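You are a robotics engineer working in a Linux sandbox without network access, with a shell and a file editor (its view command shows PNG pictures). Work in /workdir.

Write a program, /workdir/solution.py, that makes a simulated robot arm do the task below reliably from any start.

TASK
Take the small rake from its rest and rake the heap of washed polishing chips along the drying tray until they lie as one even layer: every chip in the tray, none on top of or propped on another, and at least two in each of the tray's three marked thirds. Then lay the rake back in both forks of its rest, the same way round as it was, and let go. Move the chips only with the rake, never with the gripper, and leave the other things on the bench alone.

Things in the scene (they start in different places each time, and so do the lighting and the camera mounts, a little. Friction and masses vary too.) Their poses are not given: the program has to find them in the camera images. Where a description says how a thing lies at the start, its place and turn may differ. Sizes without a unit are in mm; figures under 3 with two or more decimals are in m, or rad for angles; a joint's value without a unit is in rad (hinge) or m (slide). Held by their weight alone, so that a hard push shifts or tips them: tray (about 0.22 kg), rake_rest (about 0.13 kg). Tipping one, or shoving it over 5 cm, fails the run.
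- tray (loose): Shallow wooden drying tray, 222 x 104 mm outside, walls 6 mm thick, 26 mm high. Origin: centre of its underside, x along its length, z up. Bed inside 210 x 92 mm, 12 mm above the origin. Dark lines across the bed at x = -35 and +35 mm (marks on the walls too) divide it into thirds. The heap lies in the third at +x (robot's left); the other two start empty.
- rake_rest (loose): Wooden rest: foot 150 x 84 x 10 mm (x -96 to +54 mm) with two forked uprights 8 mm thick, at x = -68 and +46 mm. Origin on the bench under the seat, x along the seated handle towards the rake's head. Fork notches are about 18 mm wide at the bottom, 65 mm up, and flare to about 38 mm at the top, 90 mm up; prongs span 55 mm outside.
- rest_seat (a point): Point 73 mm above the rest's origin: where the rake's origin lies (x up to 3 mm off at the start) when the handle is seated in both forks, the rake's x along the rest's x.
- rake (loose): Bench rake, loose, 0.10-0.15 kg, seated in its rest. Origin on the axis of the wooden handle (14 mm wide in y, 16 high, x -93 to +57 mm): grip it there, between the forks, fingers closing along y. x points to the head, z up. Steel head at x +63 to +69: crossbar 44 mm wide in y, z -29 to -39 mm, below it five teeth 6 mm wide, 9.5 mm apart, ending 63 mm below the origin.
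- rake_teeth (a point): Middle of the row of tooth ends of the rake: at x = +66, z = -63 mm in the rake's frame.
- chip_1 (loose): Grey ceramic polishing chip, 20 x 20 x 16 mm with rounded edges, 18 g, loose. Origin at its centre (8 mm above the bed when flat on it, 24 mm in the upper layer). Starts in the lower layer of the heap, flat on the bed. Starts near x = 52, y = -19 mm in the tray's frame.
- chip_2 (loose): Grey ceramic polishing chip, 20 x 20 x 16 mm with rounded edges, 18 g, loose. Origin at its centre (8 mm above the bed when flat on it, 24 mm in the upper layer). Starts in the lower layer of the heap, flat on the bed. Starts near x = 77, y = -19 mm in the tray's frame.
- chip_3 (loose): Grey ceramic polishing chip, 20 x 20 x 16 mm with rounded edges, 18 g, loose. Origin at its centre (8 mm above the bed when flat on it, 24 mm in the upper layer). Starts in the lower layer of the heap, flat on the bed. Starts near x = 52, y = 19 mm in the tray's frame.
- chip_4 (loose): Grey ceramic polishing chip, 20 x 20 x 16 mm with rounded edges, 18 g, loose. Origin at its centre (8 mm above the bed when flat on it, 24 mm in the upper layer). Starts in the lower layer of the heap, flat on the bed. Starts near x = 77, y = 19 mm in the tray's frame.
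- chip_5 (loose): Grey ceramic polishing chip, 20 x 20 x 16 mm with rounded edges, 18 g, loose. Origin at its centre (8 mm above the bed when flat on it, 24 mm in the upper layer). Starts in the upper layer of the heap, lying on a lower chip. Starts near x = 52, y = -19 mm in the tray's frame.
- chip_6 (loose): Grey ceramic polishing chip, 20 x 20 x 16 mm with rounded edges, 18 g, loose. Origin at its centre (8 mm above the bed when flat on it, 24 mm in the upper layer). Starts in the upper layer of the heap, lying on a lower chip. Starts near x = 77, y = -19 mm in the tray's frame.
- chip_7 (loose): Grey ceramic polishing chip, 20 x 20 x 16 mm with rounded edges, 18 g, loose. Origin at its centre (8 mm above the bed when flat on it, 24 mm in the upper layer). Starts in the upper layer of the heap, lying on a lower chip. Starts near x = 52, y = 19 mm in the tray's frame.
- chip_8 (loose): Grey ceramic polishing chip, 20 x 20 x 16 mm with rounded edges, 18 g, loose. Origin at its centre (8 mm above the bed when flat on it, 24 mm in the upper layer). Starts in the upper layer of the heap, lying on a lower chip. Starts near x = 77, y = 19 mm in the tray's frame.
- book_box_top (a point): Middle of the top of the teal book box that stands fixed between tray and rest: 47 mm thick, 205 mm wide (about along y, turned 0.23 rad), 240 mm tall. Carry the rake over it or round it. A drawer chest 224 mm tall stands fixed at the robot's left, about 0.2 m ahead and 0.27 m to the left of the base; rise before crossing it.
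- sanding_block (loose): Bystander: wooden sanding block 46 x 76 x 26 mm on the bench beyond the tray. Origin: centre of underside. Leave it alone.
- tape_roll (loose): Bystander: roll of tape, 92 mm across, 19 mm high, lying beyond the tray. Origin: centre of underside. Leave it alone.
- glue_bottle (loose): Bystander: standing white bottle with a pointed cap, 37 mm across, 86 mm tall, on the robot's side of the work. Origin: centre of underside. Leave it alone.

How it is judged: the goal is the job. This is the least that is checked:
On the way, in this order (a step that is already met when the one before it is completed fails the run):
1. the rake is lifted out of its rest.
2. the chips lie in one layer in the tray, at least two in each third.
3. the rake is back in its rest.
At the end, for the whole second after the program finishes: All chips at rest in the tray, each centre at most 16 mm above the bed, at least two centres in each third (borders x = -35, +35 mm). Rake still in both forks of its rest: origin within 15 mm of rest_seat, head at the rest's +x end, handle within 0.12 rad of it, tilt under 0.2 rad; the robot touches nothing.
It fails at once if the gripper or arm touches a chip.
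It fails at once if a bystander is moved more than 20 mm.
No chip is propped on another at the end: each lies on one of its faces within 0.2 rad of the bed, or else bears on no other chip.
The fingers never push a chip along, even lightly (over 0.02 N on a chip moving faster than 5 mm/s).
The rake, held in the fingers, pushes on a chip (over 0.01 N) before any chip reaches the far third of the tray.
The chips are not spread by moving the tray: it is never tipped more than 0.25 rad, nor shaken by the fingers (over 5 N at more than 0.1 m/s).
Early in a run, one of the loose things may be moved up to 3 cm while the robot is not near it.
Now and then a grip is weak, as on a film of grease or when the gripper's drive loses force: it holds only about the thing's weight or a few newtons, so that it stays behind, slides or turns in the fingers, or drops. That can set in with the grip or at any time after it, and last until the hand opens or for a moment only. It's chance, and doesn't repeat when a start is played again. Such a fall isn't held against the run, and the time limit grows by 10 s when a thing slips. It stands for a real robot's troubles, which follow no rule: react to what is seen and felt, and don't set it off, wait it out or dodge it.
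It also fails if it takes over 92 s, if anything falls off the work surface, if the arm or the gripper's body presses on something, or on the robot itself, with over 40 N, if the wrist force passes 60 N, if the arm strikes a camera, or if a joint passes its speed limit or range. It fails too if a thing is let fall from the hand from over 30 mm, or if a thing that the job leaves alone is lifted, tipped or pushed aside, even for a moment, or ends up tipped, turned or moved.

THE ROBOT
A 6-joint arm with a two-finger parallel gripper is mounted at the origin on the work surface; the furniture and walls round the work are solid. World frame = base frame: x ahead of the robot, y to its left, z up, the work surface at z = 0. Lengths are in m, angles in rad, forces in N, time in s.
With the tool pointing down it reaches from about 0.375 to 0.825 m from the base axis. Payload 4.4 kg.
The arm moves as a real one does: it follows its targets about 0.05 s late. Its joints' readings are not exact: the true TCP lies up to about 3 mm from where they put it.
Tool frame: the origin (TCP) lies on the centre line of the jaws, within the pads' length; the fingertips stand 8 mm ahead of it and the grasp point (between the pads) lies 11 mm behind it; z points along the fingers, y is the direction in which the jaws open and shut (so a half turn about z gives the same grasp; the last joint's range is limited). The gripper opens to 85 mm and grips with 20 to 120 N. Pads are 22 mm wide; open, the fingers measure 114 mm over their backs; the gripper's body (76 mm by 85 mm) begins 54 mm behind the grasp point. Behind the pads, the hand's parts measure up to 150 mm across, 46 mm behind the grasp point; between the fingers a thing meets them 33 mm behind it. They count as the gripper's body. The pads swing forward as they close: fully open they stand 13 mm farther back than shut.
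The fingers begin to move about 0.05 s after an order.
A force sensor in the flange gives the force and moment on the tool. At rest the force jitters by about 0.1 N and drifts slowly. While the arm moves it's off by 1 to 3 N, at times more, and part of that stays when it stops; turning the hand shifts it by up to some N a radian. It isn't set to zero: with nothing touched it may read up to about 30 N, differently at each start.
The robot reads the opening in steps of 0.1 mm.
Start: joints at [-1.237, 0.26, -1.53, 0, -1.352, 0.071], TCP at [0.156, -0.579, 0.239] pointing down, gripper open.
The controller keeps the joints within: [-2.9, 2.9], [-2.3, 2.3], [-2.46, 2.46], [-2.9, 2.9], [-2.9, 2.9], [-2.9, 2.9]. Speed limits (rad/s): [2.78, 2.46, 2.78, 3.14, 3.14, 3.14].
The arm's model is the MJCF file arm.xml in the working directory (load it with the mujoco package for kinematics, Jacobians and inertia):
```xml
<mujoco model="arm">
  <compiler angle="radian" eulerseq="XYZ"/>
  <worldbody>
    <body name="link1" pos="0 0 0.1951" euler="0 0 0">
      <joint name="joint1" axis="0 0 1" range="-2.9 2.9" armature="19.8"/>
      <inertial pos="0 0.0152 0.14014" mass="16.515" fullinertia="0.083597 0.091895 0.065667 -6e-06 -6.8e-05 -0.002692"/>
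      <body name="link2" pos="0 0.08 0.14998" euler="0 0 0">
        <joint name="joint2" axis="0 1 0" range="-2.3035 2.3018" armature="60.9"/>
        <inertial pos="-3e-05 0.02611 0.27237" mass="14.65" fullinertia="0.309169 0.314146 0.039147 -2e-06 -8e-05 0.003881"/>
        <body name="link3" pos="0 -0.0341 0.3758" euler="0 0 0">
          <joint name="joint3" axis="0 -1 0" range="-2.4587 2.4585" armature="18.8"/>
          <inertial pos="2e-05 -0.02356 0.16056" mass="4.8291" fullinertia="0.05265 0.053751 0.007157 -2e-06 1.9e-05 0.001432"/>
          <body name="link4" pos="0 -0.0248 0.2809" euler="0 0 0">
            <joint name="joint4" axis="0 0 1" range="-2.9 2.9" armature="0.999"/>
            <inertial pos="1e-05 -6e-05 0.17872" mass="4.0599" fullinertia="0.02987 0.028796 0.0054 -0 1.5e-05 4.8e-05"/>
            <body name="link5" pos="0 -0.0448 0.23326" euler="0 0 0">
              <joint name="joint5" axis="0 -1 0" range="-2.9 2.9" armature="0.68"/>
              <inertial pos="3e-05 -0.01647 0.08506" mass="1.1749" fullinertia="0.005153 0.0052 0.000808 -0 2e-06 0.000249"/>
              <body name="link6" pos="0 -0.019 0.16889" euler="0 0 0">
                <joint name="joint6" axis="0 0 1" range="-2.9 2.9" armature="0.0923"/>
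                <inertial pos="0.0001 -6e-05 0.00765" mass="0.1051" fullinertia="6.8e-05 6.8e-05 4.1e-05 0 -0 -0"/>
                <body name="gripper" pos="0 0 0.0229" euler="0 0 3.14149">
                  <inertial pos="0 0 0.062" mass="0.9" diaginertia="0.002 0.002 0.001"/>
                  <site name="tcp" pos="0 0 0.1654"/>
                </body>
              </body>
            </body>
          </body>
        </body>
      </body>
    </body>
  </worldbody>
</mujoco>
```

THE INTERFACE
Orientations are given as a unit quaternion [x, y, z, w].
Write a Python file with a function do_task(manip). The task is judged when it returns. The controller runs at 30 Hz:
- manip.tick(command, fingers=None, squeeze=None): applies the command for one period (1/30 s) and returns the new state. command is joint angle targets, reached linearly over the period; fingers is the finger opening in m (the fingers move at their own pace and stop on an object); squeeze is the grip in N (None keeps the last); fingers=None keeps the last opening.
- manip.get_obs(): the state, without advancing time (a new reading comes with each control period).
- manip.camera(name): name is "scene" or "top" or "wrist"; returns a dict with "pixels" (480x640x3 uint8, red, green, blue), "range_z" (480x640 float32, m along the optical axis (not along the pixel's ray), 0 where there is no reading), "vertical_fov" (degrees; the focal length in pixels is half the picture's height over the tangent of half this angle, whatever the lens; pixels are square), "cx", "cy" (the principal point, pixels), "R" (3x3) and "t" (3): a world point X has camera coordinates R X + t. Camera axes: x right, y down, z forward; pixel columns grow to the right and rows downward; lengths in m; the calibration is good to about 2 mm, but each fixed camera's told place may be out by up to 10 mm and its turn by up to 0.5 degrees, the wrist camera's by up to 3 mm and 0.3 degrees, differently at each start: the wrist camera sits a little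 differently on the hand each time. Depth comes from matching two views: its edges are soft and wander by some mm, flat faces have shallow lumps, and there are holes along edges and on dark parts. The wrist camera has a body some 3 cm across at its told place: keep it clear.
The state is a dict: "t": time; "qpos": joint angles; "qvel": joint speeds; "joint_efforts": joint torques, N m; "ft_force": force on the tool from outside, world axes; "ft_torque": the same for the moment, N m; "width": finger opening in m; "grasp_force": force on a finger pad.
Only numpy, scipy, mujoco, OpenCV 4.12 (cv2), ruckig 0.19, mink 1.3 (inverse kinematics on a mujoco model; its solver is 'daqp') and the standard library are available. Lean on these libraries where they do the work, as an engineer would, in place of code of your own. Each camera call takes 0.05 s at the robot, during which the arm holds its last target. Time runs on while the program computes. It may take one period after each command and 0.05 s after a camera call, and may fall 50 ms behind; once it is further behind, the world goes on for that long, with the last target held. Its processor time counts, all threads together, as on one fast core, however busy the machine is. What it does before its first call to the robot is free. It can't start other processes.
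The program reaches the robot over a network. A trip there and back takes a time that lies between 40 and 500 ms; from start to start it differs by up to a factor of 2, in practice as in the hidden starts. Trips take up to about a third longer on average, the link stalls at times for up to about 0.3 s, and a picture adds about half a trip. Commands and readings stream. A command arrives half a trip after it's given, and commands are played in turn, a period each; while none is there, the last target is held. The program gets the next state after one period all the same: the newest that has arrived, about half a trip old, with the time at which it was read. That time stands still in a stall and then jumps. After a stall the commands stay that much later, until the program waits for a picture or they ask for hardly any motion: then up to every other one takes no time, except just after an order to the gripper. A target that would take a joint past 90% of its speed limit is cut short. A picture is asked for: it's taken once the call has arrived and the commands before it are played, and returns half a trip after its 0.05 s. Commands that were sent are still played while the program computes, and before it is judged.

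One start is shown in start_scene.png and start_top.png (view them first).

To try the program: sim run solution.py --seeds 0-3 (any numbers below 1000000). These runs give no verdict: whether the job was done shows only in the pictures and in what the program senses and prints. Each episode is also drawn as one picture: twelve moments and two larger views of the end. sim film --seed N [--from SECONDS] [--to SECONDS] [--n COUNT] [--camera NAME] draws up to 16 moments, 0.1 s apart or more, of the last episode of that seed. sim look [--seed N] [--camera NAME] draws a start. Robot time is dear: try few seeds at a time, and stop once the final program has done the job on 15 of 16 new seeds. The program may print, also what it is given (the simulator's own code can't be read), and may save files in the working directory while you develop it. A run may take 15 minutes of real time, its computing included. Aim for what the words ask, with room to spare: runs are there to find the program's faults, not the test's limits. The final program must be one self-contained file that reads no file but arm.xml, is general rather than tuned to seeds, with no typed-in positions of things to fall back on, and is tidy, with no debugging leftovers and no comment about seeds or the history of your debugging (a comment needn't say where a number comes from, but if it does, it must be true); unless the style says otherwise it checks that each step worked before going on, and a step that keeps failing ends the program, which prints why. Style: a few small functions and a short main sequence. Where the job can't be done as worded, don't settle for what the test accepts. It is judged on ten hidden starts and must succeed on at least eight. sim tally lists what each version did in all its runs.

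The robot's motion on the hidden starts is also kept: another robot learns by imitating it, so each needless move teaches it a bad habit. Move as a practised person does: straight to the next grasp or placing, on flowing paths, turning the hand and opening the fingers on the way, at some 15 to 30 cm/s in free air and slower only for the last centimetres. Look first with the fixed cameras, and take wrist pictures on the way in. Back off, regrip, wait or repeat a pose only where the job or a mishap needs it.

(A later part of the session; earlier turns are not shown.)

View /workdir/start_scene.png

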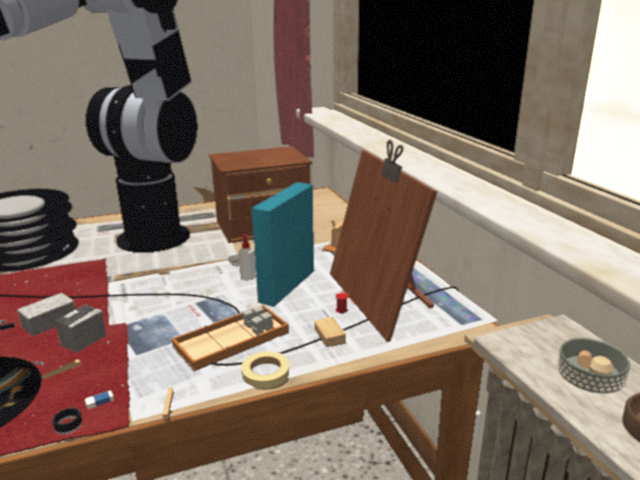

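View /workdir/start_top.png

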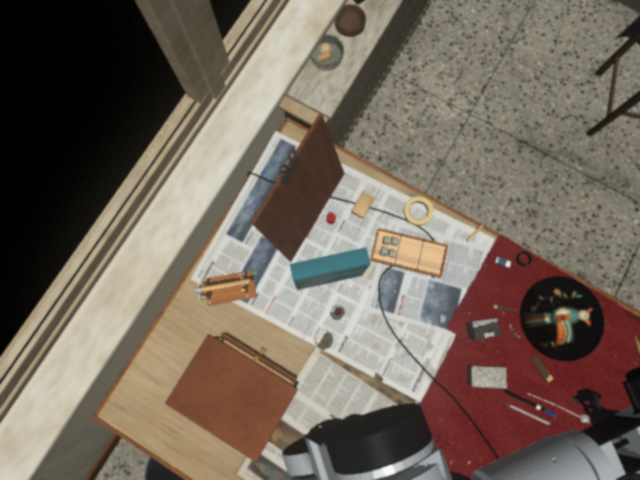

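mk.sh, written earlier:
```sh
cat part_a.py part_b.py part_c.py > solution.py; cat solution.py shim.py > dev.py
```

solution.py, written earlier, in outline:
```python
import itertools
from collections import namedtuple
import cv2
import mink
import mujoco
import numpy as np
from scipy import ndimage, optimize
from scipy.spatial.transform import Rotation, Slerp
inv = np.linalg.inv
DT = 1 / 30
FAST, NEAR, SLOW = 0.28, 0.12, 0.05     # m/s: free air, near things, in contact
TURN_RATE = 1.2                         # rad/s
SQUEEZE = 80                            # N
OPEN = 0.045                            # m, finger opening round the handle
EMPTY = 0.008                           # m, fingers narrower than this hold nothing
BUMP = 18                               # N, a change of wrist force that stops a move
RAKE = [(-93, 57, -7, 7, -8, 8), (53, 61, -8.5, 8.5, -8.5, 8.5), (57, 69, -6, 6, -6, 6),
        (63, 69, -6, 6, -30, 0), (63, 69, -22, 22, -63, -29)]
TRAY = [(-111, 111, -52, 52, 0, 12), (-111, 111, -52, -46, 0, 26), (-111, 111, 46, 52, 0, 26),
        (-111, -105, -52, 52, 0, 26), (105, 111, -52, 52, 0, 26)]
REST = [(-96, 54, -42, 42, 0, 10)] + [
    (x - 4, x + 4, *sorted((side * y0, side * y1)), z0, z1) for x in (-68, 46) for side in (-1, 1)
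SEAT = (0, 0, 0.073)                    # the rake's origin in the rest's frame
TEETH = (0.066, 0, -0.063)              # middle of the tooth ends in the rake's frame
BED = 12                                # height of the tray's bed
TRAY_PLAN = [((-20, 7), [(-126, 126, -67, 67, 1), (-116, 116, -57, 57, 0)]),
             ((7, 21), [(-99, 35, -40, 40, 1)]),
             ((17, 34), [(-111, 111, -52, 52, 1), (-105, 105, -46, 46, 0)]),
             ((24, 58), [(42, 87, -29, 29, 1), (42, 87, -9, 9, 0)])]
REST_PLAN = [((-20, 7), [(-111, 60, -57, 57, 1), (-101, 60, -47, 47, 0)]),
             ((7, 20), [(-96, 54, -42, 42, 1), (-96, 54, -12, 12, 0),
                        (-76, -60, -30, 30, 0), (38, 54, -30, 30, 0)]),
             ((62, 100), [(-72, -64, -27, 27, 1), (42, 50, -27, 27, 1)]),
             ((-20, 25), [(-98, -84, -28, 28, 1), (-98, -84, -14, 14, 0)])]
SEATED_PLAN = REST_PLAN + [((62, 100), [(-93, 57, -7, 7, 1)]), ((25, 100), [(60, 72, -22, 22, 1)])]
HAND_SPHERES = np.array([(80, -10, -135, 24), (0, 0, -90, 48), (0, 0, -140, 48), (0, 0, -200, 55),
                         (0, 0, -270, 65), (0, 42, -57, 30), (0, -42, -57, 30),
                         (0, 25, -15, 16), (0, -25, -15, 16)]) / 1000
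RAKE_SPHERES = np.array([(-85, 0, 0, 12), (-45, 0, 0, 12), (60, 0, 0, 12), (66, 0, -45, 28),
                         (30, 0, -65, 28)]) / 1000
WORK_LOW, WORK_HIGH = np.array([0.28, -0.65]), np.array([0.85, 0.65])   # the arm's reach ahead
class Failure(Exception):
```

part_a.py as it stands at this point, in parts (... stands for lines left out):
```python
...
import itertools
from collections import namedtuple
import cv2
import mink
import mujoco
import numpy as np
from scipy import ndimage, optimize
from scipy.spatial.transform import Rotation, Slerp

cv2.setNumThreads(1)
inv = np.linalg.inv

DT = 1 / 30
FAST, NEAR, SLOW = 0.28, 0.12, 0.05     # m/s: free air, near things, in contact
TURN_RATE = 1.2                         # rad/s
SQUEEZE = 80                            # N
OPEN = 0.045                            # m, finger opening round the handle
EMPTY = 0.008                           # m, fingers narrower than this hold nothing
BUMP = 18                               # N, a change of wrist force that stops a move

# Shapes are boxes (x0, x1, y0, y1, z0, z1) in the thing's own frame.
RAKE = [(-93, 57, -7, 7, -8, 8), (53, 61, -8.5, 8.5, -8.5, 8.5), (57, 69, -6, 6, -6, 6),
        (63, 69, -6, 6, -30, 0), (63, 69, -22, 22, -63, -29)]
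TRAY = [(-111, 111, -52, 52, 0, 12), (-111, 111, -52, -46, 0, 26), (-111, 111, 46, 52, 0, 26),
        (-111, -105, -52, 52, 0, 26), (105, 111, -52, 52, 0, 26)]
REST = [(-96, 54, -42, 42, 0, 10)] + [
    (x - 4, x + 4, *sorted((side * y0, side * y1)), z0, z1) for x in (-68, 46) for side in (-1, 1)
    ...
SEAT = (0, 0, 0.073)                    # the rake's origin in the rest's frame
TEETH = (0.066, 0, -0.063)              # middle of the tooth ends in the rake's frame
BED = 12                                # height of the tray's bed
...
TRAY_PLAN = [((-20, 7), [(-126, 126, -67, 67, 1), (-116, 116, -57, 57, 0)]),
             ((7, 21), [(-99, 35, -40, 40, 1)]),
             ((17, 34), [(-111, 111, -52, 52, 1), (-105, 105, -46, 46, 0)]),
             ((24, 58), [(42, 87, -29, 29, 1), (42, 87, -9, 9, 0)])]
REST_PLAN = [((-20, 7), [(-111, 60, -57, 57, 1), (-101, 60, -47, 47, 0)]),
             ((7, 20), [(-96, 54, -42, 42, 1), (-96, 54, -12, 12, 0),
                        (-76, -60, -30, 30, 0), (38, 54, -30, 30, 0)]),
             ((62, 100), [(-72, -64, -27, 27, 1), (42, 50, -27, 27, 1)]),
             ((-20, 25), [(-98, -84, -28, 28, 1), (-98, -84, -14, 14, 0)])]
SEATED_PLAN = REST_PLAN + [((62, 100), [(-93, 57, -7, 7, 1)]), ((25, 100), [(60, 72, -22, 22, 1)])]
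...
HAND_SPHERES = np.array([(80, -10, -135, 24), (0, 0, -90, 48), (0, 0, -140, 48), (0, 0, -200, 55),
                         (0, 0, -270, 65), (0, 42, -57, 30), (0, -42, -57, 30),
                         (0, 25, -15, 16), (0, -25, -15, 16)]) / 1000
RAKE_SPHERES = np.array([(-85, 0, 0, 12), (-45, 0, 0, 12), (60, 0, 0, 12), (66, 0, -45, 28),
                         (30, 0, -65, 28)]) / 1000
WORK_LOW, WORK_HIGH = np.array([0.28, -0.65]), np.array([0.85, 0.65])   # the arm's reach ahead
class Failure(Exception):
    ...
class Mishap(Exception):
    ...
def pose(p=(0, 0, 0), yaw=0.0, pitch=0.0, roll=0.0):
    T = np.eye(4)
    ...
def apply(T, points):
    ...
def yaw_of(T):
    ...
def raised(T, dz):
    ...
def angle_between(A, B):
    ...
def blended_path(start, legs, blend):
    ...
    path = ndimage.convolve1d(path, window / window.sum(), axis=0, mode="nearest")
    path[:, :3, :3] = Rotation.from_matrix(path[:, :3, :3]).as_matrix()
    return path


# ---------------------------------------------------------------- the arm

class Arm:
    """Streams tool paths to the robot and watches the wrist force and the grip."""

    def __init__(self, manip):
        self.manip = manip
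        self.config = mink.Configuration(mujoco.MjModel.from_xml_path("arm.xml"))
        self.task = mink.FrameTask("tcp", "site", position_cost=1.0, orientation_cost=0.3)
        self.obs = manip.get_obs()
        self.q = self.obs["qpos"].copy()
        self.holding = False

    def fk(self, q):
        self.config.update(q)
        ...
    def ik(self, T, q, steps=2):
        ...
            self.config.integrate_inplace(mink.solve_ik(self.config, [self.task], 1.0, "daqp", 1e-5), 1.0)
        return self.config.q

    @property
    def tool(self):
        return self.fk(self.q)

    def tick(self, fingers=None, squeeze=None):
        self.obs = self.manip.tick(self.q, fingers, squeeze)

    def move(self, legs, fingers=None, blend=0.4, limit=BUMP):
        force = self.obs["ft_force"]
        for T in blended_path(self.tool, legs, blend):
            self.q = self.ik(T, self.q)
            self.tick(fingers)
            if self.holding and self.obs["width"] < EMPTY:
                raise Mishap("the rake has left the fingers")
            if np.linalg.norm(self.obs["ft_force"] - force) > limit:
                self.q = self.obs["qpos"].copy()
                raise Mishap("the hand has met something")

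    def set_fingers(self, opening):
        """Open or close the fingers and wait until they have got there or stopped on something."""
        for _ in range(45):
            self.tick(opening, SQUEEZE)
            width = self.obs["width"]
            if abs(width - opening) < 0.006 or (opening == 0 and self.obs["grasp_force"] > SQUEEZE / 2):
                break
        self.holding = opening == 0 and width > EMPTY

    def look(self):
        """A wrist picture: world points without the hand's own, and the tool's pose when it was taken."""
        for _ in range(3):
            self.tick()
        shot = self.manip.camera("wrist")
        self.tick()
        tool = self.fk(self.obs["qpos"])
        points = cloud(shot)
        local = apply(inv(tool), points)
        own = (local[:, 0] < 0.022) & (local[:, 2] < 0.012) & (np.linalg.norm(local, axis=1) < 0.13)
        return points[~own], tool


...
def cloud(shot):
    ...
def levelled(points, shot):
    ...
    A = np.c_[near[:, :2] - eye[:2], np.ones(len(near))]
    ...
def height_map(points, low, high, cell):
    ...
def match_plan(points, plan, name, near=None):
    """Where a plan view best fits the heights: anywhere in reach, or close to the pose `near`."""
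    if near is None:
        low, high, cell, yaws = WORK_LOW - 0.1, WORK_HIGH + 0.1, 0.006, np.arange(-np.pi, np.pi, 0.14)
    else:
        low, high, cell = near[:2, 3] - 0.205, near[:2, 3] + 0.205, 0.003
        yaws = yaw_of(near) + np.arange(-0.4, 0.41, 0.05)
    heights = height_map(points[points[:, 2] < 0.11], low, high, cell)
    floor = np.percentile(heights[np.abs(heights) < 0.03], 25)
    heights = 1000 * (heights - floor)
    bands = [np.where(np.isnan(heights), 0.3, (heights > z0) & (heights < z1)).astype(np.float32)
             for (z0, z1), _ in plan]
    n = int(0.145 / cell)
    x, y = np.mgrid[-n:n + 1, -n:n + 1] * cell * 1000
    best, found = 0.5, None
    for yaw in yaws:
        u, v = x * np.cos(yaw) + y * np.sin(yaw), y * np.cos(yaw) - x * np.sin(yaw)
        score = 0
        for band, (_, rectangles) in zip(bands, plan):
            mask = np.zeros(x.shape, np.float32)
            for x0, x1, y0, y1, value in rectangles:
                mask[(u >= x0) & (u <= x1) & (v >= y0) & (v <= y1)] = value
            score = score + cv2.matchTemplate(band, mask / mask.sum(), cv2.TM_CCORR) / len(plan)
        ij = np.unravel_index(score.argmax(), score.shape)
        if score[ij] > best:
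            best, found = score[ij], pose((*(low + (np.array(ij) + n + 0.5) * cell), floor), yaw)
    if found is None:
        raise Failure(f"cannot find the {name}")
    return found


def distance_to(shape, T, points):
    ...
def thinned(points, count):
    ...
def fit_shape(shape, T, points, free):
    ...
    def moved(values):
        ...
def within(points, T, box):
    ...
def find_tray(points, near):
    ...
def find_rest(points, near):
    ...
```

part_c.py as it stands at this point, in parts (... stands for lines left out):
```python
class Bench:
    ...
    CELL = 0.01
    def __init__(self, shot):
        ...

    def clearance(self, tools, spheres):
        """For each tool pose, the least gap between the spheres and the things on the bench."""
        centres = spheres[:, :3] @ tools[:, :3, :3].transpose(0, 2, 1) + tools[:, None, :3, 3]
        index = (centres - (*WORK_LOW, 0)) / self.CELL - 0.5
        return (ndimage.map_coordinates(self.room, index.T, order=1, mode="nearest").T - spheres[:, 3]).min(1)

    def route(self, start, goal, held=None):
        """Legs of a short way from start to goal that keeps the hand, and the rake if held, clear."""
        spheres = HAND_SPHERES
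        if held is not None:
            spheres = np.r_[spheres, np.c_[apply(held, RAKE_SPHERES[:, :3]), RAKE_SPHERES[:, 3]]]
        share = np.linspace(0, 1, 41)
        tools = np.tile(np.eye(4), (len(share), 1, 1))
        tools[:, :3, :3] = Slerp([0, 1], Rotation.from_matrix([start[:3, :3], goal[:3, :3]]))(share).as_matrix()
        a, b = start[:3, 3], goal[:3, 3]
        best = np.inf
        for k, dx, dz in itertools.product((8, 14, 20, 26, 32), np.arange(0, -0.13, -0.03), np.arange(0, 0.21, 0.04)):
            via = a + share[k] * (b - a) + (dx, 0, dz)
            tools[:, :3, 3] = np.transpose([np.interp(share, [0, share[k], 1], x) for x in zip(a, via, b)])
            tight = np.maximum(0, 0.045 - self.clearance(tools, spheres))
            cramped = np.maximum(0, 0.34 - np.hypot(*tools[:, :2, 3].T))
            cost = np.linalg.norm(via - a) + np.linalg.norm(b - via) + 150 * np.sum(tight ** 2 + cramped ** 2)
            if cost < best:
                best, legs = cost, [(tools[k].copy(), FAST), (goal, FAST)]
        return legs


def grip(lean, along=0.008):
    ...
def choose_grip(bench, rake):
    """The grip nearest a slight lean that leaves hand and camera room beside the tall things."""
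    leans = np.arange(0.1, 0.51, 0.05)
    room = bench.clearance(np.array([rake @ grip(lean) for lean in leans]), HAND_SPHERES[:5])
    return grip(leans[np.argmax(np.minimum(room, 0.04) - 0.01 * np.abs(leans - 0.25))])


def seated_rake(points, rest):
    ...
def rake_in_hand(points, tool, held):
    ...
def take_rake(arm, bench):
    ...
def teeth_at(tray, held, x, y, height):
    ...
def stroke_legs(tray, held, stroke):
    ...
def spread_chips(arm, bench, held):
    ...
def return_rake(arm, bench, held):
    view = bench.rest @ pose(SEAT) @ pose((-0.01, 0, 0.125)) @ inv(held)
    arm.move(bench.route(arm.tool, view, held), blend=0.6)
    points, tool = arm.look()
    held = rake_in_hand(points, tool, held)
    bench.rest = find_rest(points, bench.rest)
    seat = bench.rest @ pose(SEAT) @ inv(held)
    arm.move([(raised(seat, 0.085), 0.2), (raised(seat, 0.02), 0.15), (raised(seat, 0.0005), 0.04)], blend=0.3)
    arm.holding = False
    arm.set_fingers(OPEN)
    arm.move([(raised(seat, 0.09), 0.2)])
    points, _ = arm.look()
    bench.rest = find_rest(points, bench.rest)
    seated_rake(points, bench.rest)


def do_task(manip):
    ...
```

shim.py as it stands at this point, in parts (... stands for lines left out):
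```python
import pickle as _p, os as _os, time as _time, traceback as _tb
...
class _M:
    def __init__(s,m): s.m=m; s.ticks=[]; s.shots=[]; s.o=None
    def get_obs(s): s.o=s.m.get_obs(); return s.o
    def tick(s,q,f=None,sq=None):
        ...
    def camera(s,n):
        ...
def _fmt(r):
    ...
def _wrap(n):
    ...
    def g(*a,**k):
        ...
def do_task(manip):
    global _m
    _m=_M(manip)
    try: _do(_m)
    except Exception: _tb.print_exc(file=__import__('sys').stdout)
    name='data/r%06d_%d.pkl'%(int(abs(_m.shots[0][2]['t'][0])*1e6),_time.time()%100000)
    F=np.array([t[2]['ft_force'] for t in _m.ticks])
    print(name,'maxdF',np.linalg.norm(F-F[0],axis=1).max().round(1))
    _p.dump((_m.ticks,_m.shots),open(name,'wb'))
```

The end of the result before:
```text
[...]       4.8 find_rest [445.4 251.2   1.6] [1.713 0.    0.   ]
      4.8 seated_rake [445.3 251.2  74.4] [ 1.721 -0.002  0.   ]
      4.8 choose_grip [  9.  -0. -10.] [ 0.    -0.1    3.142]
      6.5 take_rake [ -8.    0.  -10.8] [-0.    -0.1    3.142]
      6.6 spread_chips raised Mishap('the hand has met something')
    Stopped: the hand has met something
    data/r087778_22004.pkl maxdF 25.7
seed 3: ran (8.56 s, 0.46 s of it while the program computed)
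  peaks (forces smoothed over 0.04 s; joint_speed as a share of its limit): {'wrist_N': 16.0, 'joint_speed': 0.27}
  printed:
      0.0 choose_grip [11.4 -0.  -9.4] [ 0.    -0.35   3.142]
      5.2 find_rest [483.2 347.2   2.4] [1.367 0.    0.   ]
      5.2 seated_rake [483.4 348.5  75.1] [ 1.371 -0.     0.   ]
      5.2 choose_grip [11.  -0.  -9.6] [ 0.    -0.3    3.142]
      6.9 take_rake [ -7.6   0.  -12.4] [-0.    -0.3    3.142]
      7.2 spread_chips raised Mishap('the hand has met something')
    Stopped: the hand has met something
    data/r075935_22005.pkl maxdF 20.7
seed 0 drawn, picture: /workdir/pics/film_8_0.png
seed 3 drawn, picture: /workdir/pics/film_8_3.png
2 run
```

```bash
cd /workdir; cat > lg.py <<'E'
import sys,pickle
from solution import *
np.set_printoptions(suppress=True,linewidth=200)
class M:
    def get_obs(s): return {'qpos':np.zeros(6)}
A=Arm(M())
ticks,shots=pickle.load(open(sys.argv[1],'rb'))
t0,t1,st=float(sys.argv[2]),float(sys.argv[3]),int(sys.argv[4])
F0=ticks[0][2]['ft_force'];M0=ticks[0][2]['ft_torque']
for i,(q,f,o) in enumerate(ticks):
    if t0<=o['t']<=t1:
        if any(s[1]==i for s in shots): print('SHOT')
        if i%st==0:
            a=A.fk(q)[:3,3]*1e3;b=A.fk(o['qpos'])[:3,3]*1e3
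            print('%.2f'%o['t'],a.round(1),(b-a).round(1),f,'w%.1f g%.0f'%(o['width']*1e3,o['grasp_force']),(o['ft_force']-F0).round(1),(o['ft_torque']-M0).round(2))
E
python lg.py data/r087778_22004.pkl 4.2 9 1;python lg.py data/r075935_22005.pkl 6.2 9 1
```

```text
4.22 [458.1 250.3 170.1] [-10.6 -15.6  12.1] 0.045 w45.0 g0 [ -3.3 -15.8  -0.4] [-0.69 -0.27 -0.07]
4.23 [458.8 252.1 168.2] [-10.6 -15.4  11.5] 0.045 w45.0 g0 [ -3.8 -15.9  -0.9] [-0.69 -0.26 -0.05]
4.28 [459.2 253.4 166.8] [ -9.5 -12.1   7.2] 0.045 w45.0 g0 [ -3.3 -14.8  -0.7] [-0.7  -0.27 -0.08]
4.31 [459.6 254.4 165.8] [ -8.9 -10.    4.4] 0.045 w45.0 g0 [ -3.6 -14.6  -2.4] [-0.69 -0.27 -0.05]
4.34 [459.8 255.  165.2] [-8.2 -8.1  1.9] 0.045 w45.0 g0 [ -4.5 -15.2  -2.7] [-0.72 -0.25 -0.07]
4.38 [459.9 255.3 164.8] [-7.  -5.8 -0.5] 0.045 w45.0 g0 [ -4.9 -14.2  -2.1] [-0.7  -0.27 -0.05]
4.42 [460.  255.5 164.6] [-5.9 -4.4 -1.5] 0.045 w45.0 g0 [ -4.4 -14.3  -1.8] [-0.69 -0.27 -0.06]
4.44 [460.  255.6 164.6] [-5.1 -3.5 -1.8] 0.045 w45.0 g0 [ -3.4 -15.   -1.8] [-0.71 -0.28 -0.05]
4.47 [460.  255.6 164.6] [-4.  -2.5 -1.8] 0.045 w45.0 g0 [ -3.2 -14.3  -2. ] [-0.71 -0.28 -0.06]
4.52 [460.  255.6 164.6] [-2.7 -1.7 -1.1] 0.045 w45.0 g0 [ -3.5 -15.1  -1.7] [-0.72 -0.27 -0.05]
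4.55 [460.  255.6 164.6] [-1.9 -1.2 -0.5] None w45.0 g0 [ -3.1 -14.6  -1.3] [-0.72 -0.28 -0.06]
4.58 [460.  255.6 164.6] [-1.5 -1.  -0.1] None w45.0 g0 [ -3.5 -14.9  -1.3] [-0.72 -0.29 -0.08]
4.61 [460.  255.6 164.6] [-1.1 -0.8  0.2] None w45.0 g0 [ -3.8 -14.9  -1.1] [-0.72 -0.25 -0.06]
SHOT
4.77 [460.  255.6 164.6] [-0.6 -0.4  0.6] None w45.0 g0 [ -4.1 -15.4  -1.4] [-0.75 -0.26 -0.08]
5.03 [460.  255.6 164.6] [0.2 0.1 1.3] None w45.0 g0 [ -3.9 -15.2  -1.6] [-0.71 -0.26 -0.07]
5.07 [460.  255.6 164.5] [0.3 0.1 1.5] None w45.0 g0 [ -3.9 -15.3  -1.6] [-0.73 -0.26 -0.06]
5.11 [459.9 255.6 164.1] [0.4 0.1 1.8] None w45.0 g0 [ -4.1 -15.3  -1.4] [-0.73 -0.23 -0.07]
5.14 [459.7 255.7 163.2] [0.7 0.1 2.8] None w45.0 g0 [ -4.2 -15.2  -1.8] [-0.72 -0.24 -0.07]
5.17 [459.2 255.8 161.2] [1.3 0.  4.8] None w45.0 g0 [ -4.4 -15.7  -1.6] [-0.74 -0.25 -0.06]
5.21 [458.4 256.1 157.9] [ 2.5 -0.   8.1] None w45.0 g0 [ -4.1 -16.   -1.6] [-0.76 -0.22 -0.07]
5.24 [457.3 256.4 153.5] [ 4.4  0.3 12.5] None w45.0 g0 [ -3.8 -16.3  -1. ] [-0.76 -0.23 -0.07]
5.27 [455.9 256.7 148. ] [ 6.6  0.8 17.7] None w45.0 g0 [ -3.3 -16.7  -0.8] [-0.77 -0.23 -0.07]
5.31 [454.4 257.2 141.9] [ 9.6  2.6 22.5] None w45.0 g0 [ -2.5 -16.2  -1.1] [-0.74 -0.29 -0.07]
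5.34 [452.8 257.6 135.5] [11.6  3.8 26.1] None w45.0 g0 [ -2.9 -14.2   0.3] [-0.65 -0.28 -0.09]
5.38 [451.2 258.1 129. ] [12.5  4.  28.2] None w45.0 g0 [ -3.2 -14.4   0.4] [-0.7  -0.27 -0.07]
5.41 [449.7 258.5 122.6] [12.6  3.8 28.8] None w45.0 g0 [ -3.9 -14.   -1.4] [-0.72 -0.25 -0.05]
5.43 [448.1 258.9 116.3] [12.5  3.6 29.9] None w45.0 g0 [ -3.3 -15.2  -0.7] [-0.72 -0.26 -0.07]
5.47 [446.8 259.3 110.4] [10.6  3.5 26.3] None w45.0 g0 [ -3.8 -15.1  -0.6] [-0.71 -0.25 -0.07]
5.50 [445.6 259.6 105.1] [ 9.6  3.3 25.8] None w45.0 g0 [ -4.9 -15.9  -1. ] [-0.7  -0.23 -0.07]
5.54 [444.8 259.9 100.5] [ 6.9  3.1 20.7] None w45.0 g0 [ -4.  -14.7  -0.3] [-0.69 -0.21 -0.06]
5.58 [444.3 260.   96.6] [ 4.8  3.  17.4] None w45.0 g0 [ -4.6 -14.9  -0.6] [-0.7  -0.23 -0.07]
5.60 [444.  260.1  93.3] [ 3.4  3.  15.7] None w45.0 g0 [ -4.5 -14.6  -1. ] [-0.67 -0.2  -0.06]
5.64 [444.  260.1  90.4] [ 1.2  2.9 11.3] None w45.0 g0 [ -5.3 -14.9  -1.6] [-0.69 -0.19 -0.07]
5.67 [443.9 260.1  87.7] [-0.   2.7  9.1] None w45.0 g0 [ -3.4 -14.9  -0.8] [-0.69 -0.21 -0.05]
5.70 [443.9 260.1  85. ] [-0.5  2.5  8.6] None w45.0 g0 [ -4.2 -15.3  -1.1] [-0.66 -0.22 -0.06]
5.73 [443.9 260.1  82.3] [-0.7  2.2  7.9] None w45.0 g0 [ -3.2 -15.5  -0.1] [-0.67 -0.21 -0.07]
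5.77 [443.9 260.1  79.7] [-0.6  2.1  7.7] None w45.0 g0 [ -3.7 -15.4  -1.1] [-0.66 -0.21 -0.05]
5.81 [443.9 260.1  77. ] [0.  2.2 7.5] None w45.0 g0 [ -3.6 -14.8  -0.9] [-0.66 -0.23 -0.05]
5.83 [443.9 260.1  74.4] [0.4 2.3 8.6] None w45.0 g0 [ -3.6 -15.3  -1.2] [-0.67 -0.24 -0.07]
5.88 [443.9 260.1  71.8] [1.1 2.5 8.6] None w45.0 g0 [ -3.3 -15.5  -0.3] [-0.66 -0.23 -0.06]
5.90 [443.9 260.1  69.5] [1.3 2.6 9.4] None w45.0 g0 [ -3.7 -16.   -0. ] [-0.66 -0.22 -0.06]
5.93 [443.9 260.1  67.5] [1.5 2.6 9.1] None w45.0 g0 [ -2.9 -14.7  -0.1] [-0.67 -0.24 -0.05]
5.97 [443.9 260.1  66.1] [1.5 2.4 7.5] None w45.0 g0 [ -3.4 -15.4  -0. ] [-0.66 -0.24 -0.07]
6.01 [443.9 260.1  65.2] [1.2 2.1 6. ] None w45.0 g0 [ -3.5 -14.2  -0.5] [-0.66 -0.22 -0.08]
6.03 [443.9 260.1  64.7] [0.9 1.8 4.6] None w45.0 g0 [ -3.5 -14.7  -0.8] [-0.66 -0.24 -0.07]
6.08 [443.9 260.1  64.5] [0.1 1.2 2. ] None w45.0 g0 [ -3.8 -14.2  -0.9] [-0.67 -0.24 -0.05]
6.11 [443.9 260.1  64.5] [-0.5  0.8  0.2] None w45.0 g0 [ -3.8 -14.7  -1.2] [-0.67 -0.24 -0.06]
6.14 [443.9 260.1  64.5] [-1.1  0.4 -1. ] None w45.0 g0 [ -4.2 -14.9  -1.3] [-0.68 -0.23 -0.05]
6.17 [443.9 260.1  64.5] [-1.4  0.2 -1.7] 0 w45.0 g0 [ -4.  -15.1  -0.9] [-0.67 -0.22 -0.04]
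6.21 [443.9 260.1  64.5] [-1.5  0.2 -1.9] 0 w45.0 g0 [ -3.6 -15.   -1.1] [-0.68 -0.23 -0.07]
6.23 [443.9 260.1  64.5] [-1.4  0.2 -1.9] 0 w45.0 g0 [ -3.5 -14.9  -0.5] [-0.66 -0.25 -0.08]
6.27 [443.9 260.1  64.5] [-1.4  0.2 -1.9] 0 w42.6 g0 [ -3.5 -15.2  -1. ] [-0.66 -0.25 -0.05]
6.31 [443.9 260.1  64.5] [-1.4  0.2 -1.9] 0 w36.6 g0 [ -3.7 -14.9  -1.1] [-0.66 -0.26 -0.07]
6.33 [443.9 260.1  64.5] [-1.4  0.1 -1.9] 0 w33.0 g0 [ -3.5 -15.1  -1. ] [-0.65 -0.25 -0.07]
6.38 [443.9 260.1  64.5] [-1.3 -0.  -1.9] 0 w26.8 g0 [ -3.2 -14.8  -1.2] [-0.67 -0.26 -0.07]
6.41 [443.9 260.1  64.5] [-1.2 -0.2 -1.9] 0 w21.8 g0 [ -3.5 -14.9  -1. ] [-0.67 -0.26 -0.06]
6.43 [443.9 260.1  64.5] [-1.1 -0.3 -1.9] 0 w18.0 g0 [ -3.8 -15.   -0.8] [-0.66 -0.24 -0.07]
6.47 [443.9 260.1  64.5] [-1.1 -0.4 -1.9] 0 w13.2 g41 [ -7.9 -15.7  18.8] [-0.38  0.39 -0.11]
6.51 [443.9 260.1  64.5] [-0.9 -0.5 -1.8] None w12.6 g78 [ -6.8 -11.4  14.1] [ 0.23  0.32 -0.05]
6.53 [443.9 260.1  64.5] [-0.9 -0.5 -1.7] None w12.6 g78 [ -5.9 -12.1  11.1] [ 0.07  0.18 -0.07]
6.57 [443.9 260.1  64.5] [-0.9 -0.5 -1.7] None w12.6 g78 [ -4.8 -13.8   3.4] [-0.34 -0.04 -0.06]
6.60 [443.9 260.1  64.7] [-0.9 -0.5 -1.9] None w12.6 g78 [ -4.1 -14.4   0.8] [-0.53 -0.14 -0.07]
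6.22 [485.6 359.3  82.9] [-3.1  0.5  1.9] None w45.0 g0 [-3.7 -2.4 -1.8] [-0.27  0.08 -0.06]
6.27 [485.6 359.3  80.2] [-1.9  0.8  2.5] None w45.0 g0 [-3.1 -1.4 -1.3] [-0.21  0.09 -0.06]
6.29 [485.6 359.3  77.5] [-1.   1.1  4.6] None w45.0 g0 [-3.  -1.7 -0.9] [-0.23  0.08 -0.08]
6.33 [485.6 359.3  74.9] [0.4 1.6 7. ] None w45.0 g0 [-3.2 -1.8 -0.8] [-0.23  0.08 -0.07]
6.36 [485.6 359.3  72.4] [1.9 2.2 9.5] None w45.0 g0 [-2.7 -1.2 -1.1] [-0.21  0.08 -0.08]
6.40 [485.6 359.3  70.1] [ 3.8  2.9 11.8] None w45.0 g0 [-2.3 -1.2 -1.1] [-0.19  0.1  -0.08]
6.43 [485.6 359.3  68.3] [ 5.1  3.4 13.2] None w45.0 g0 [-2.1 -2.3 -0.3] [-0.19  0.06 -0.1 ]
6.47 [485.6 359.3  67. ] [ 5.7  3.9 13.5] None w45.0 g0 [-2.2 -2.1  0. ] [-0.16  0.05 -0.08]
6.49 [485.6 359.3  66.1] [ 5.7  4.2 13.1] None w45.0 g0 [-2.4 -1.9  0.1] [-0.16  0.08 -0.07]
6.53 [485.6 359.3  65.7] [ 5.   4.1 10.6] None w45.0 g0 [-3.2 -1.4  0. ] [-0.18  0.08 -0.07]
6.56 [485.6 359.3  65.6] [4.3 3.8 8.7] None w45.0 g0 [-2.6 -1.5 -0.2] [-0.19  0.06 -0.08]
6.59 [485.6 359.3  65.6] [3.  3.1 5.9] None w45.0 g0 [-2.2 -1.5  0.4] [-0.2   0.09 -0.07]
6.62 [485.6 359.3  65.6] [1.7 2.3 3.3] 0 w45.0 g0 [-2.4 -0.8 -0.3] [-0.22  0.1  -0.07]
6.67 [485.6 359.3  65.6] [0.2 1.5 0.8] 0 w45.0 g0 [-2.4 -1.4 -0.9] [-0.24  0.09 -0.08]
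6.69 [485.6 359.3  65.6] [-0.4  1.1 -0.3] 0 w45.0 g0 [-3.1 -1.3 -1.3] [-0.24  0.1  -0.09]
6.72 [485.6 359.3  65.6] [-1.   0.8 -1.2] 0 w42.6 g0 [-2.4 -1.6 -1.3] [-0.22  0.1  -0.08]
6.77 [485.6 359.3  65.6] [-1.2  0.7 -1.5] 0 w36.6 g0 [-2.6 -1.8 -0.9] [-0.22  0.1  -0.09]
6.78 [485.6 359.3  65.6] [-1.2  0.7 -1.5] 0 w34.2 g0 [-2.5 -1.7 -0.4] [-0.21  0.08 -0.07]
6.83 [485.6 359.3  65.6] [-1.1  0.6 -1.5] 0 w28.0 g0 [-2.8 -1.9 -0.8] [-0.19  0.06 -0.07]
6.86 [485.6 359.3  65.6] [-1.   0.4 -1.5] 0 w23.0 g0 [-2.9 -1.6 -0.8] [-0.2   0.08 -0.08]
6.89 [485.6 359.3  65.6] [-0.9  0.2 -1.5] 0 w18.0 g0 [-2.6 -2.  -0.9] [-0.22  0.08 -0.07]
6.92 [485.6 359.3  65.6] [-0.8  0.1 -1.4] 0 w13.2 g40 [-8.1 -3.9 18.7] [0.43 0.67 0.11]
6.96 [485.6 359.3  65.6] [-0.6  0.1 -1.3] None w12.6 g78 [-4.   1.4 16.1] [1.15 0.14 0.02]
7.00 [485.6 359.3  65.6] [-0.6  0.1 -1.3] None w12.6 g78 [-3.9  0.4 15.2] [1.   0.16 0.05]
7.03 [485.6 359.3  65.6] [-0.6  0.1 -1.4] None w12.6 g78 [-4.6  0.9 15.1] [1.05 0.2  0.07]
7.06 [485.6 359.3  65.8] [-0.6  0.1 -1.5] None w12.6 g78 [-4.3  1.  15.3] [1.07 0.2  0.06]
7.09 [485.6 359.3  66.1] [-0.6  0.1 -1.8] None w12.6 g78 [-4.2  0.8 15.3] [1.05 0.2  0.06]
7.12 [485.6 359.3  66.6] [-0.6  0.  -2.5] None w12.6 g79 [-1.9 -1.6  4.1] [ 0.09 -0.11 -0.13]
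7.16 [485.6 359.3  67.5] [-0.6  0.  -3.4] None w12.6 g79 [-1.9 -1.9  4.1] [ 0.05 -0.11 -0.11]
7.18 [485.6 359.3  68.8] [-0.7  0.  -4.7] None w13.2 g41 [-2.9 -2.  -1.7] [-0.29  0.11 -0.08]
```

```bash
cd /workdir; cat > t4.py <<'E'
import pickle,glob
from solution import *
class M:
    def get_obs(s): return {'qpos':np.zeros(6),'ft_force':np.zeros(3)}
A=Arm(M())
for f in glob.glob('data/g*'):
    d=pickle.load(open(f,'rb'));c=d['wrist'];C=np.eye(4);C[:3,:3]=c['R'];C[:3,3]=c['t']
    X=inv(C@A.fk(d['obs']['qpos']));print(X[:3,3].round(5),Rotation.from_matrix(X[:3,:3]).as_euler('ZYX').round(4))
E
python t4.py
python - <<'E'
s=open('part_a.py').read()
s=s.replace("""        self.holding = False

""","""        self.holding = False
        self.free_force = self.force()

""",1)
s=s.replace("""    def tick(self""",'''    def force(self):
        """The wrist force in the tool's frame, where the sensor's offset is steady."""
        return self.obs["ft_force"] @ self.fk(self.obs["qpos"])[:3, :3]

    def tick(self''',1)
s=s.replace("        force = self.obs[\"ft_force\"]\n","")
s=s.replace('self.obs["ft_force"] - force','self.force() - self.free_force')
s=s.replace("            self.tick(fingers)\n","            self.tick(fingers, SQUEEZE if self.holding else None)\n")
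s=s.replace("self.tick(opening, SQUEEZE)","self.tick(opening, TOUCH)").replace("> SQUEEZE / 2","> TOUCH / 2")
s=s.replace("SQUEEZE = 80                            # N","TOUCH, SQUEEZE = 25, 80                 # N: closing on the handle, carrying it")
s=s.replace("""        for _ in range(3):
            self.tick()
        shot = self.manip.camera("wrist")
        self.tick()
        tool = self.fk(self.obs["qpos"])
""","""        for _ in range(2):
            self.tick()
        shot = self.manip.camera("wrist")
        self.obs = self.manip.get_obs()
        self.free_force = self.force()
        tool = inv(WRIST_CAMERA @ np.r_[np.c_[shot["R"], shot["t"]], [(0, 0, 0, 1)]])
""")
s=s.replace('''class Arm:''','''WRIST_CAMERA = pose((0.08016, -0.00967, -0.13551), 1.5700, -0.0004, -0.3156)   # its told mount in the tool's frame


class Arm:''').replace("BUMP = 18 ","BUMP = 25 ")
open('part_a.py','w').write(s)
E
sh mk.sh; python -c "
from solution import *
print(WRIST_CAMERA.round(4))"
```

```text
[ 0.08016 -0.00967 -0.13551] [ 1.570e+00 -4.000e-04 -3.156e-01]
[ 0.08015 -0.00968 -0.13551] [ 1.570e+00 -4.000e-04 -3.156e-01]
[ 0.08015 -0.00967 -0.13551] [ 1.570e+00 -4.000e-04 -3.156e-01]
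[ 0.08016 -0.00967 -0.13551] [ 1.570e+00 -4.000e-04 -3.156e-01]
[[ 8.000e-04 -9.506e-01 -3.104e-01  8.020e-02]
 [ 1.000e+00  9.000e-04 -1.000e-04 -9.700e-03]
 [ 4.000e-04 -3.104e-01  9.506e-01 -1.355e-01]
 [ 0.000e+00  0.000e+00  0.000e+00  1.000e+00]]
```

```bash
cd /workdir; sed -i "s/'qpos':np.zeros(6)}/'qpos':np.zeros(6),'ft_force':np.zeros(3)}/" lg.py; sim run dev.py --seeds 0,3
```

```text
seed 0: ran (7.82 s, 0.44 s of it while the program computed)
  peaks (forces smoothed over 0.04 s; joint_speed as a share of its limit): {'wrist_N': 14.53, 'joint_speed': 0.27}
  printed:
      0.0 choose_grip [ 9.5 -0.  -9.9] [ 0.    -0.15   3.142]
      4.7 find_rest [445.6 251.1   1.6] [1.719 0.    0.   ]
      4.7 seated_rake [445.3 251.2  74.4] [ 1.721e+00 -1.000e-03  0.000e+00]
      4.7 choose_grip [  9.  -0. -10.] [ 0.    -0.1    3.142]
      6.4 take_rake [ -8.    0.  -10.8] [ 0.    -0.1   -3.142]
      6.5 spread_chips raised Mishap('the hand has met something')
    Stopped: the hand has met something
    data/r087778_22055.pkl maxdF 32.3
seed 3: stopped at 27.54 s: the force at the wrist passed 60 N (27.54 s, 1.41 s of it while the program computed)
  peaks (forces smoothed over 0.04 s; joint_speed as a share of its limit): {'wrist_N': 69.66, 'joint_speed': 0.35}
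  printed:
      0.0 choose_grip [11.4 -0.  -9.4] [ 0.    -0.35   3.142]
      5.2 find_rest [483.1 347.2   2.4] [1.366 0.    0.   ]
      5.2 seated_rake [483.1 348.3  75.1] [1.365e+00 1.000e-03 0.000e+00]
      5.2 choose_grip [11.  -0.  -9.6] [ 0.    -0.3    3.142]
      6.9 take_rake [ -7.6   0.  -12.4] [-0.    -0.3    3.142]
     10.8 rake_in_hand [ -7.4   0.5 -13.2] [-0.    -0.285  3.142]
     10.8 find_tray [ 557.8 -255.9    2.8] [1.628 0.    0.   ]
     10.8 find_chips [None, [[77, 20], [76, -10], [51, 21], [50, -18], [77, -22]]]
     10.8 plan_strokes [[-20, 98, -12.3, 19], [20, 98.2, -11, 19]]
     18.6 rake_in_hand [ -7.1   0.5 -13.4] [-0.    -0.291  3.142]
     18.6 find_tray [ 557.4 -256.9    2.9] [1.627 0.    0.   ]
     18.6 find_chips [[[51, 24], [-20, -12], [26, -14], [77, -17], [27, 21], [77, 20], [-18, 17], [51, -17]], []]
     18.6 plan_strokes [[-20, 95.8, -3.5, 5]]
     22.6 rake_in_hand [ -7.1   0.6 -13.3] [-0.    -0.288  3.142]
     22.6 find_tray [ 557.4 -256.6    2.9] [1.625 0.    0.   ]
     22.6 find_chips [[[-19, 17], [51, 24], [-72, -12], [-34, -17], [26, 21], [77, 20], [-53, -14], [-15, -19]], []]
     22.6 plan_strokes []
     22.6 spread_chips [ -7.1   0.6 -13.3] [-0.    -0.288  3.142]
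     26.2 rake_in_hand [ -7.4   0.5 -13.4] [-0.    -0.289  3.142]
     26.2 find_rest [489.4 383.3   2.4] [1.342 0.    0.   ]
seed 0 drawn, picture: /workdir/pics/film_10_0.png
seed 3 drawn, picture: /workdir/pics/film_10_3.png
2 run
```

```bash
cd /workdir; ls -t data | head -3; python lg.py data/r087778_22055.pkl 6.2 9 1; sim film --seed 3 --from 24.5 --to 27.5 --n 12 --camera wrist
```

View /workdir/pics/film_10_3.png

```text
r087778_22055.pkl
r075935_22005.pkl
r087778_22004.pkl
6.20 [444.  260.2  64.5] [-1.3  0.2 -1.8] 0 w41.5 g0 [ -3.7 -14.5  -0.7] [-0.67 -0.24 -0.07]
6.22 [444.  260.2  64.5] [-1.2  0.  -1.8] 0 w37.9 g0 [ -3.9 -14.9  -1.2] [-0.66 -0.23 -0.08]
6.26 [444.  260.2  64.5] [-1.1 -0.1 -1.8] 0 w33.0 g0 [ -3.9 -14.8  -1. ] [-0.67 -0.23 -0.09]
6.30 [444.  260.2  64.5] [-1.1 -0.3 -1.8] 0 w26.8 g0 [ -3.9 -14.8  -1. ] [-0.67 -0.22 -0.07]
6.33 [444.  260.2  64.5] [-1.  -0.4 -1.8] 0 w23.0 g0 [ -3.9 -14.9  -0.8] [-0.66 -0.24 -0.07]
6.37 [444.  260.2  64.5] [-0.9 -0.5 -1.8] 0 w16.8 g0 [ -3.8 -14.7  -1. ] [-0.65 -0.24 -0.07]
6.40 [444.  260.2  64.5] [-0.9 -0.5 -1.8] 0 w13.5 g29 [ -6.6 -15.    6.8] [-0.6   0.29 -0.01]
6.42 [444.  260.2  64.5] [-0.9 -0.5 -1.8] None w13.5 g29 [ -6.4 -13.    8. ] [-0.23  0.28 -0.03]
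6.46 [444.  260.2  64.5] [-0.9 -0.5 -1.7] None w12.6 g82 [-10.4 -16.1  26. ] [-0.38  0.99  0.01]
picture: /workdir/pics/part_0_3.png
```

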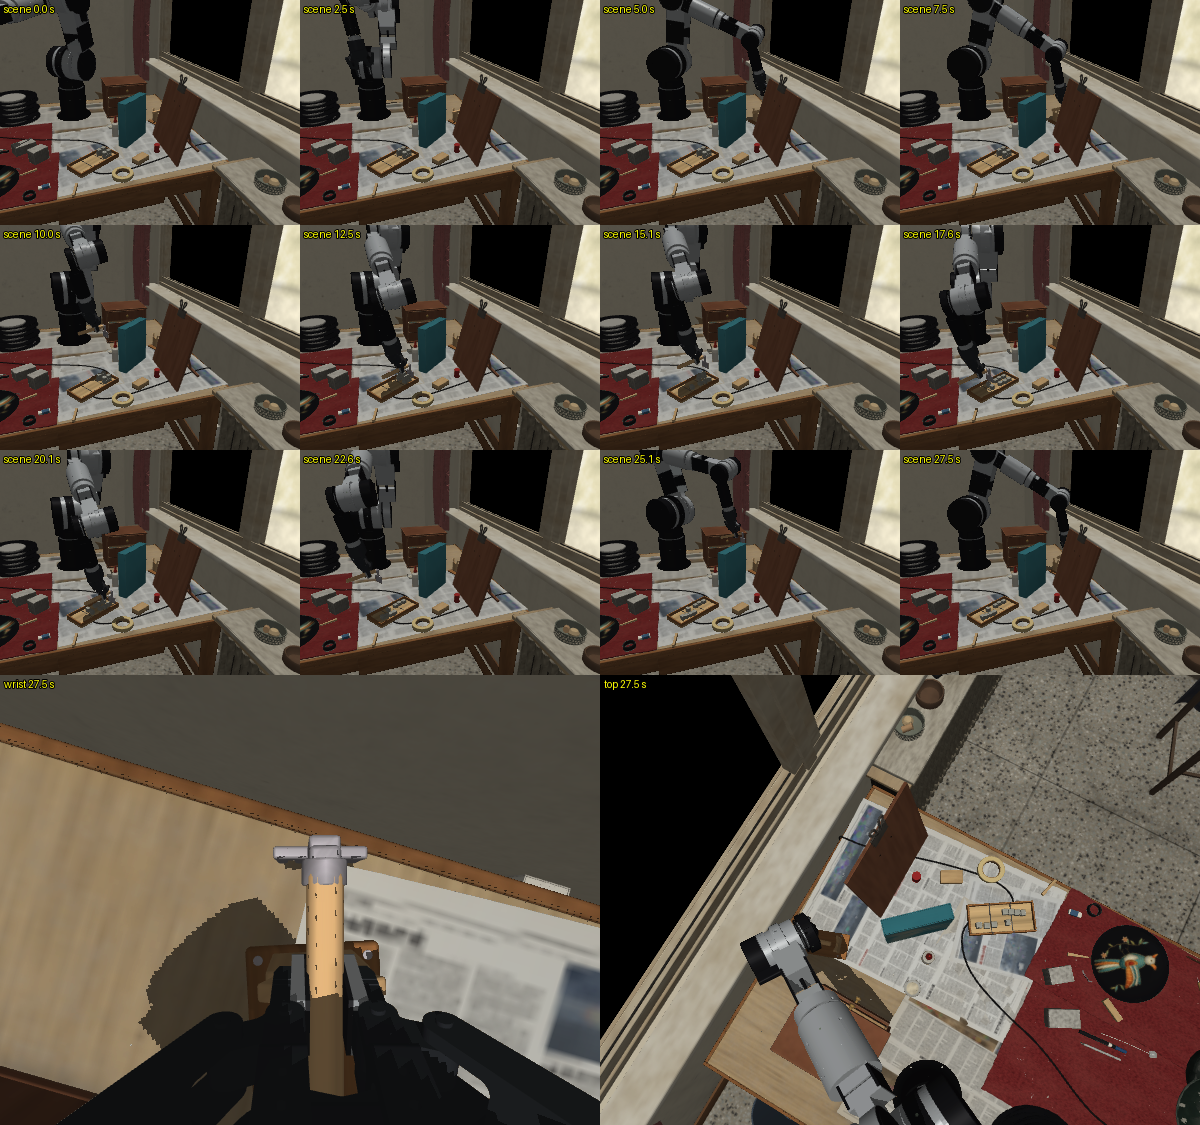

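```bash
cd /workdir; python - <<'E'
s=open('part_a.py').read()
s=s.replace("np.isnan(heights), 0.3,","np.isnan(heights), 0.5,").replace("best, found = 0.5, None","best, found = 0.58, None")
s=s.replace("""            self.tick(fingers, SQUEEZE if self.holding else None)
""","""            if self.holding:                # builds up gradually, as the pads swing forward under load
                self.squeeze = min(self.squeeze + 2, SQUEEZE)
            self.tick(fingers)
""")
s=s.replace("""fingers=None, squeeze=None):
        self.obs = self.manip.tick(self.q, fingers, squeeze)""","""fingers=None):
        self.obs = self.manip.tick(self.q, fingers, self.squeeze)""")
s=s.replace("""        for _ in range(45):
            self.tick(opening, TOUCH)""","""        self.squeeze = TOUCH
        for _ in range(45):
            self.tick(opening)""")
s=s.replace("        self.holding = False\n        self.free","        self.holding, self.squeeze = False, TOUCH\n        self.free")
open('part_a.py','w').write(s)
s=open('part_c.py').read()
s=s.replace("""        spheres = HAND_SPHERES
        if held is not None:
            spheres = np.r_[spheres, np.c_[apply(held, RAKE_SPHERES[:, :3]), RAKE_SPHERES[:, 3]]]
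""","        spheres = carried(held)\n")
s=s.replace('''    def route(self''','''    def first_clear(self, tools, spheres):
        """Index of the first of the tool poses with room to spare, or else of the roomiest."""
        return np.argmax(np.minimum(self.clearance(np.array(tools), spheres), 0.035))

    def route(self''')
s=s.replace('''def grip(''','''def carried(held):
    """Spheres round the hand and, if it holds it, the rake."""
    if held is None:
        return HAND_SPHERES
    return np.r_[HAND_SPHERES, np.c_[apply(held, RAKE_SPHERES[:, :3]), RAKE_SPHERES[:, 3]]]


def grip(''')
s=s.replace("""    leans = np.arange(0.1, 0.51, 0.05)
    room = bench.clearance(np.array([rake @ grip(lean) for lean in leans]), HAND_SPHERES[:5])
    return grip(leans[np.argmax(np.minimum(room, 0.04) - 0.01 * np.abs(leans - 0.25))])
""","""    grips = [grip(lean) for lean in (0.25, 0.2, 0.3, 0.15, 0.35, 0.1, 0.4, 0.45, 0.5)]
    return grips[bench.first_clear([rake @ g for g in grips], HAND_SPHERES[:5])]
""")
s=s.replace("""    view = bench.rest @ pose(SEAT) @ pose((-0.01, 0, 0.125)) @ inv(held)
""","""    views = [bench.rest @ pose((x, y, z)) @ inv(held)
             for z in (0.23, 0.26, 0.29) for x in (-0.06, -0.04) for y in (0.06, 0.045, 0.075)]
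    view = views[bench.first_clear(views, carried(held))]
""")
s=s.replace("(raised(seat, 0.085), 0.2)","(raised(seat, 0.105), FAST)")
open('part_c.py','w').write(s)
s=open('shim.py').read()
s=s.replace("""    name='data""","""    finally: _dump()
def _dump():
    name='data""")
open('shim.py','w').write(s)
E
sh mk.sh; sim run dev.py --seeds 0,3
```

```text
seed 0: ran (28.91 s, 1.72 s of it while the program computed)
  peaks (forces smoothed over 0.04 s; joint_speed as a share of its limit): {'wrist_N': 7.11, 'joint_speed': 0.36}
  printed:
      0.0 choose_grip [  9.  -0. -10.] [ 0.    -0.1    3.142]
      4.7 find_rest [445.3 251.1   1.6] [1.72 0.   0.  ]
      4.7 seated_rake [445.5 250.9  74.4] [ 1.719 -0.002  0.   ]
      4.7 choose_grip [  9.  -0. -10.] [ 0.    -0.1    3.142]
      6.4 take_rake [ -8.    0.  -10.8] [ 0.    -0.1   -3.142]
      9.7 rake_in_hand [ -7.9   1.5 -12.3] [ 0.    -0.096 -3.142]
      9.7 find_tray [ 532.3 -232.3    1.2] [1.287 0.    0.   ]
      9.7 find_chips [None, [[75, -12], [76, 17], [51, -18], [50, 21], [76, -24]]]
      9.7 plan_strokes [[-20, 97.1, -10.7, 19], [20, 97.3, -11.5, 19]]
     17.2 rake_in_hand [ -7.9   1.5 -12.2] [ 0.    -0.094 -3.142]
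     17.2 find_tray [ 531.6 -233.4    1.4] [1.288 0.    0.   ]
     17.2 find_chips [[[53, -22], [-17, 18], [41, 17], [-18, -22], [60, 19], [-35, 22], [78, -18], [0, -11]], []]
     17.2 plan_strokes [[20, 18.5, -46.5, 5]]
     20.5 rake_in_hand [ -8.2   1.6 -12.2] [ 0.    -0.094 -3.142]
     20.5 find_tray [ 531.  -232.9    1.4] [1.281 0.    0.   ]
     20.5 find_chips [[[60, 19], [-18, -21], [-72, 22], [52, -22], [78, -17], [40, 17], [-55, 18], [0, -11]], []]
     20.5 plan_strokes []
     20.5 spread_chips [ -8.2   1.6 -12.2] [ 0.    -0.094 -3.142]
     23.3 rake_in_hand [ -8.    1.5 -12.3] [ 0.    -0.096 -3.142]
     23.3 find_rest [444.2 251.7   1.2] [1.713 0.    0.   ]
     27.3 find_rest [444.8 251.1   1.5] [1.709 0.    0.   ]
     27.3 seated_rake [443.6 251.5  74.3] [ 1.724 -0.002  0.   ]
     27.3 return_rake None
    data/r087778_22151.pkl maxdF 18.6
seed 3: ran (30.95 s, 1.65 s of it while the program computed)
  peaks (forces smoothed over 0.04 s; joint_speed as a share of its limit): {'wrist_N': 7.92, 'joint_speed': 0.36}
  printed:
      0.0 choose_grip [11.4 -0.  -9.4] [ 0.    -0.35   3.142]
      5.1 find_rest [483.2 347.2   2.4] [1.377 0.    0.   ]
      5.1 seated_rake [483.6 348.9  75.1] [1.375e+00 1.000e-03 0.000e+00]
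      5.1 choose_grip [11.  -0.  -9.6] [ 0.    -0.3    3.142]
      6.9 take_rake [ -7.6   0.  -12.4] [-0.    -0.3    3.142]
     10.7 rake_in_hand [ -8.1   0.6 -13.5] [-0.    -0.293  3.142]
     10.7 find_tray [ 557.7 -256.3    2.8] [1.627 0.    0.   ]
     10.7 find_chips [None, [[51, 21], [50, -23], [77, 20], [77, -16], [50, -12]]]
     10.7 plan_strokes [[-20, 97.6, -12, 19], [20, 98.5, -10.8, 19]]
     18.5 rake_in_hand [ -8.2   0.6 -13.4] [ 0.    -0.292 -3.142]
     18.5 find_tray [ 557.3 -256.9    2.9] [1.627 0.    0.   ]
     18.5 find_chips [[[78, 20], [26, -15], [-20, -13], [76, -17], [51, 24], [52, -17], [-19, 18], [27, 21]], []]
     18.5 plan_strokes [[-20, 95.2, -4.5, 5]]
     22.5 rake_in_hand [ -7.6   0.5 -13.5] [-0.    -0.296  3.142]
     22.5 find_tray [ 557.5 -257.1    2.9] [1.627 0.    0.   ]
     22.5 find_chips [[[-34, -17], [78, 21], [27, 22], [-72, -12], [-18, 18], [-53, -14], [51, 24], [-15, -18]], []]
     22.5 plan_strokes []
     22.5 spread_chips [ -7.6   0.5 -13.5] [-0.    -0.296  3.142]
     25.9 rake_in_hand [ -8.2   0.6 -13.4] [ 0.    -0.292 -3.142]
     25.9 find_rest [482.6 348.2   2.1] [1.37 0.   0.  ]
     29.3 find_rest [483.3 347.    2.3] [1.367 0.    0.   ]
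     29.3 seated_rake [482.5 348.4  75. ] [1.385 0.002 0.   ]
     29.3 return_rake None
    data/r075935_22153.pkl maxdF 8.6
seed 0 drawn, picture: /workdir/pics/film_12_0.png
seed 3 drawn, picture: /workdir/pics/film_12_3.png
2 run
```

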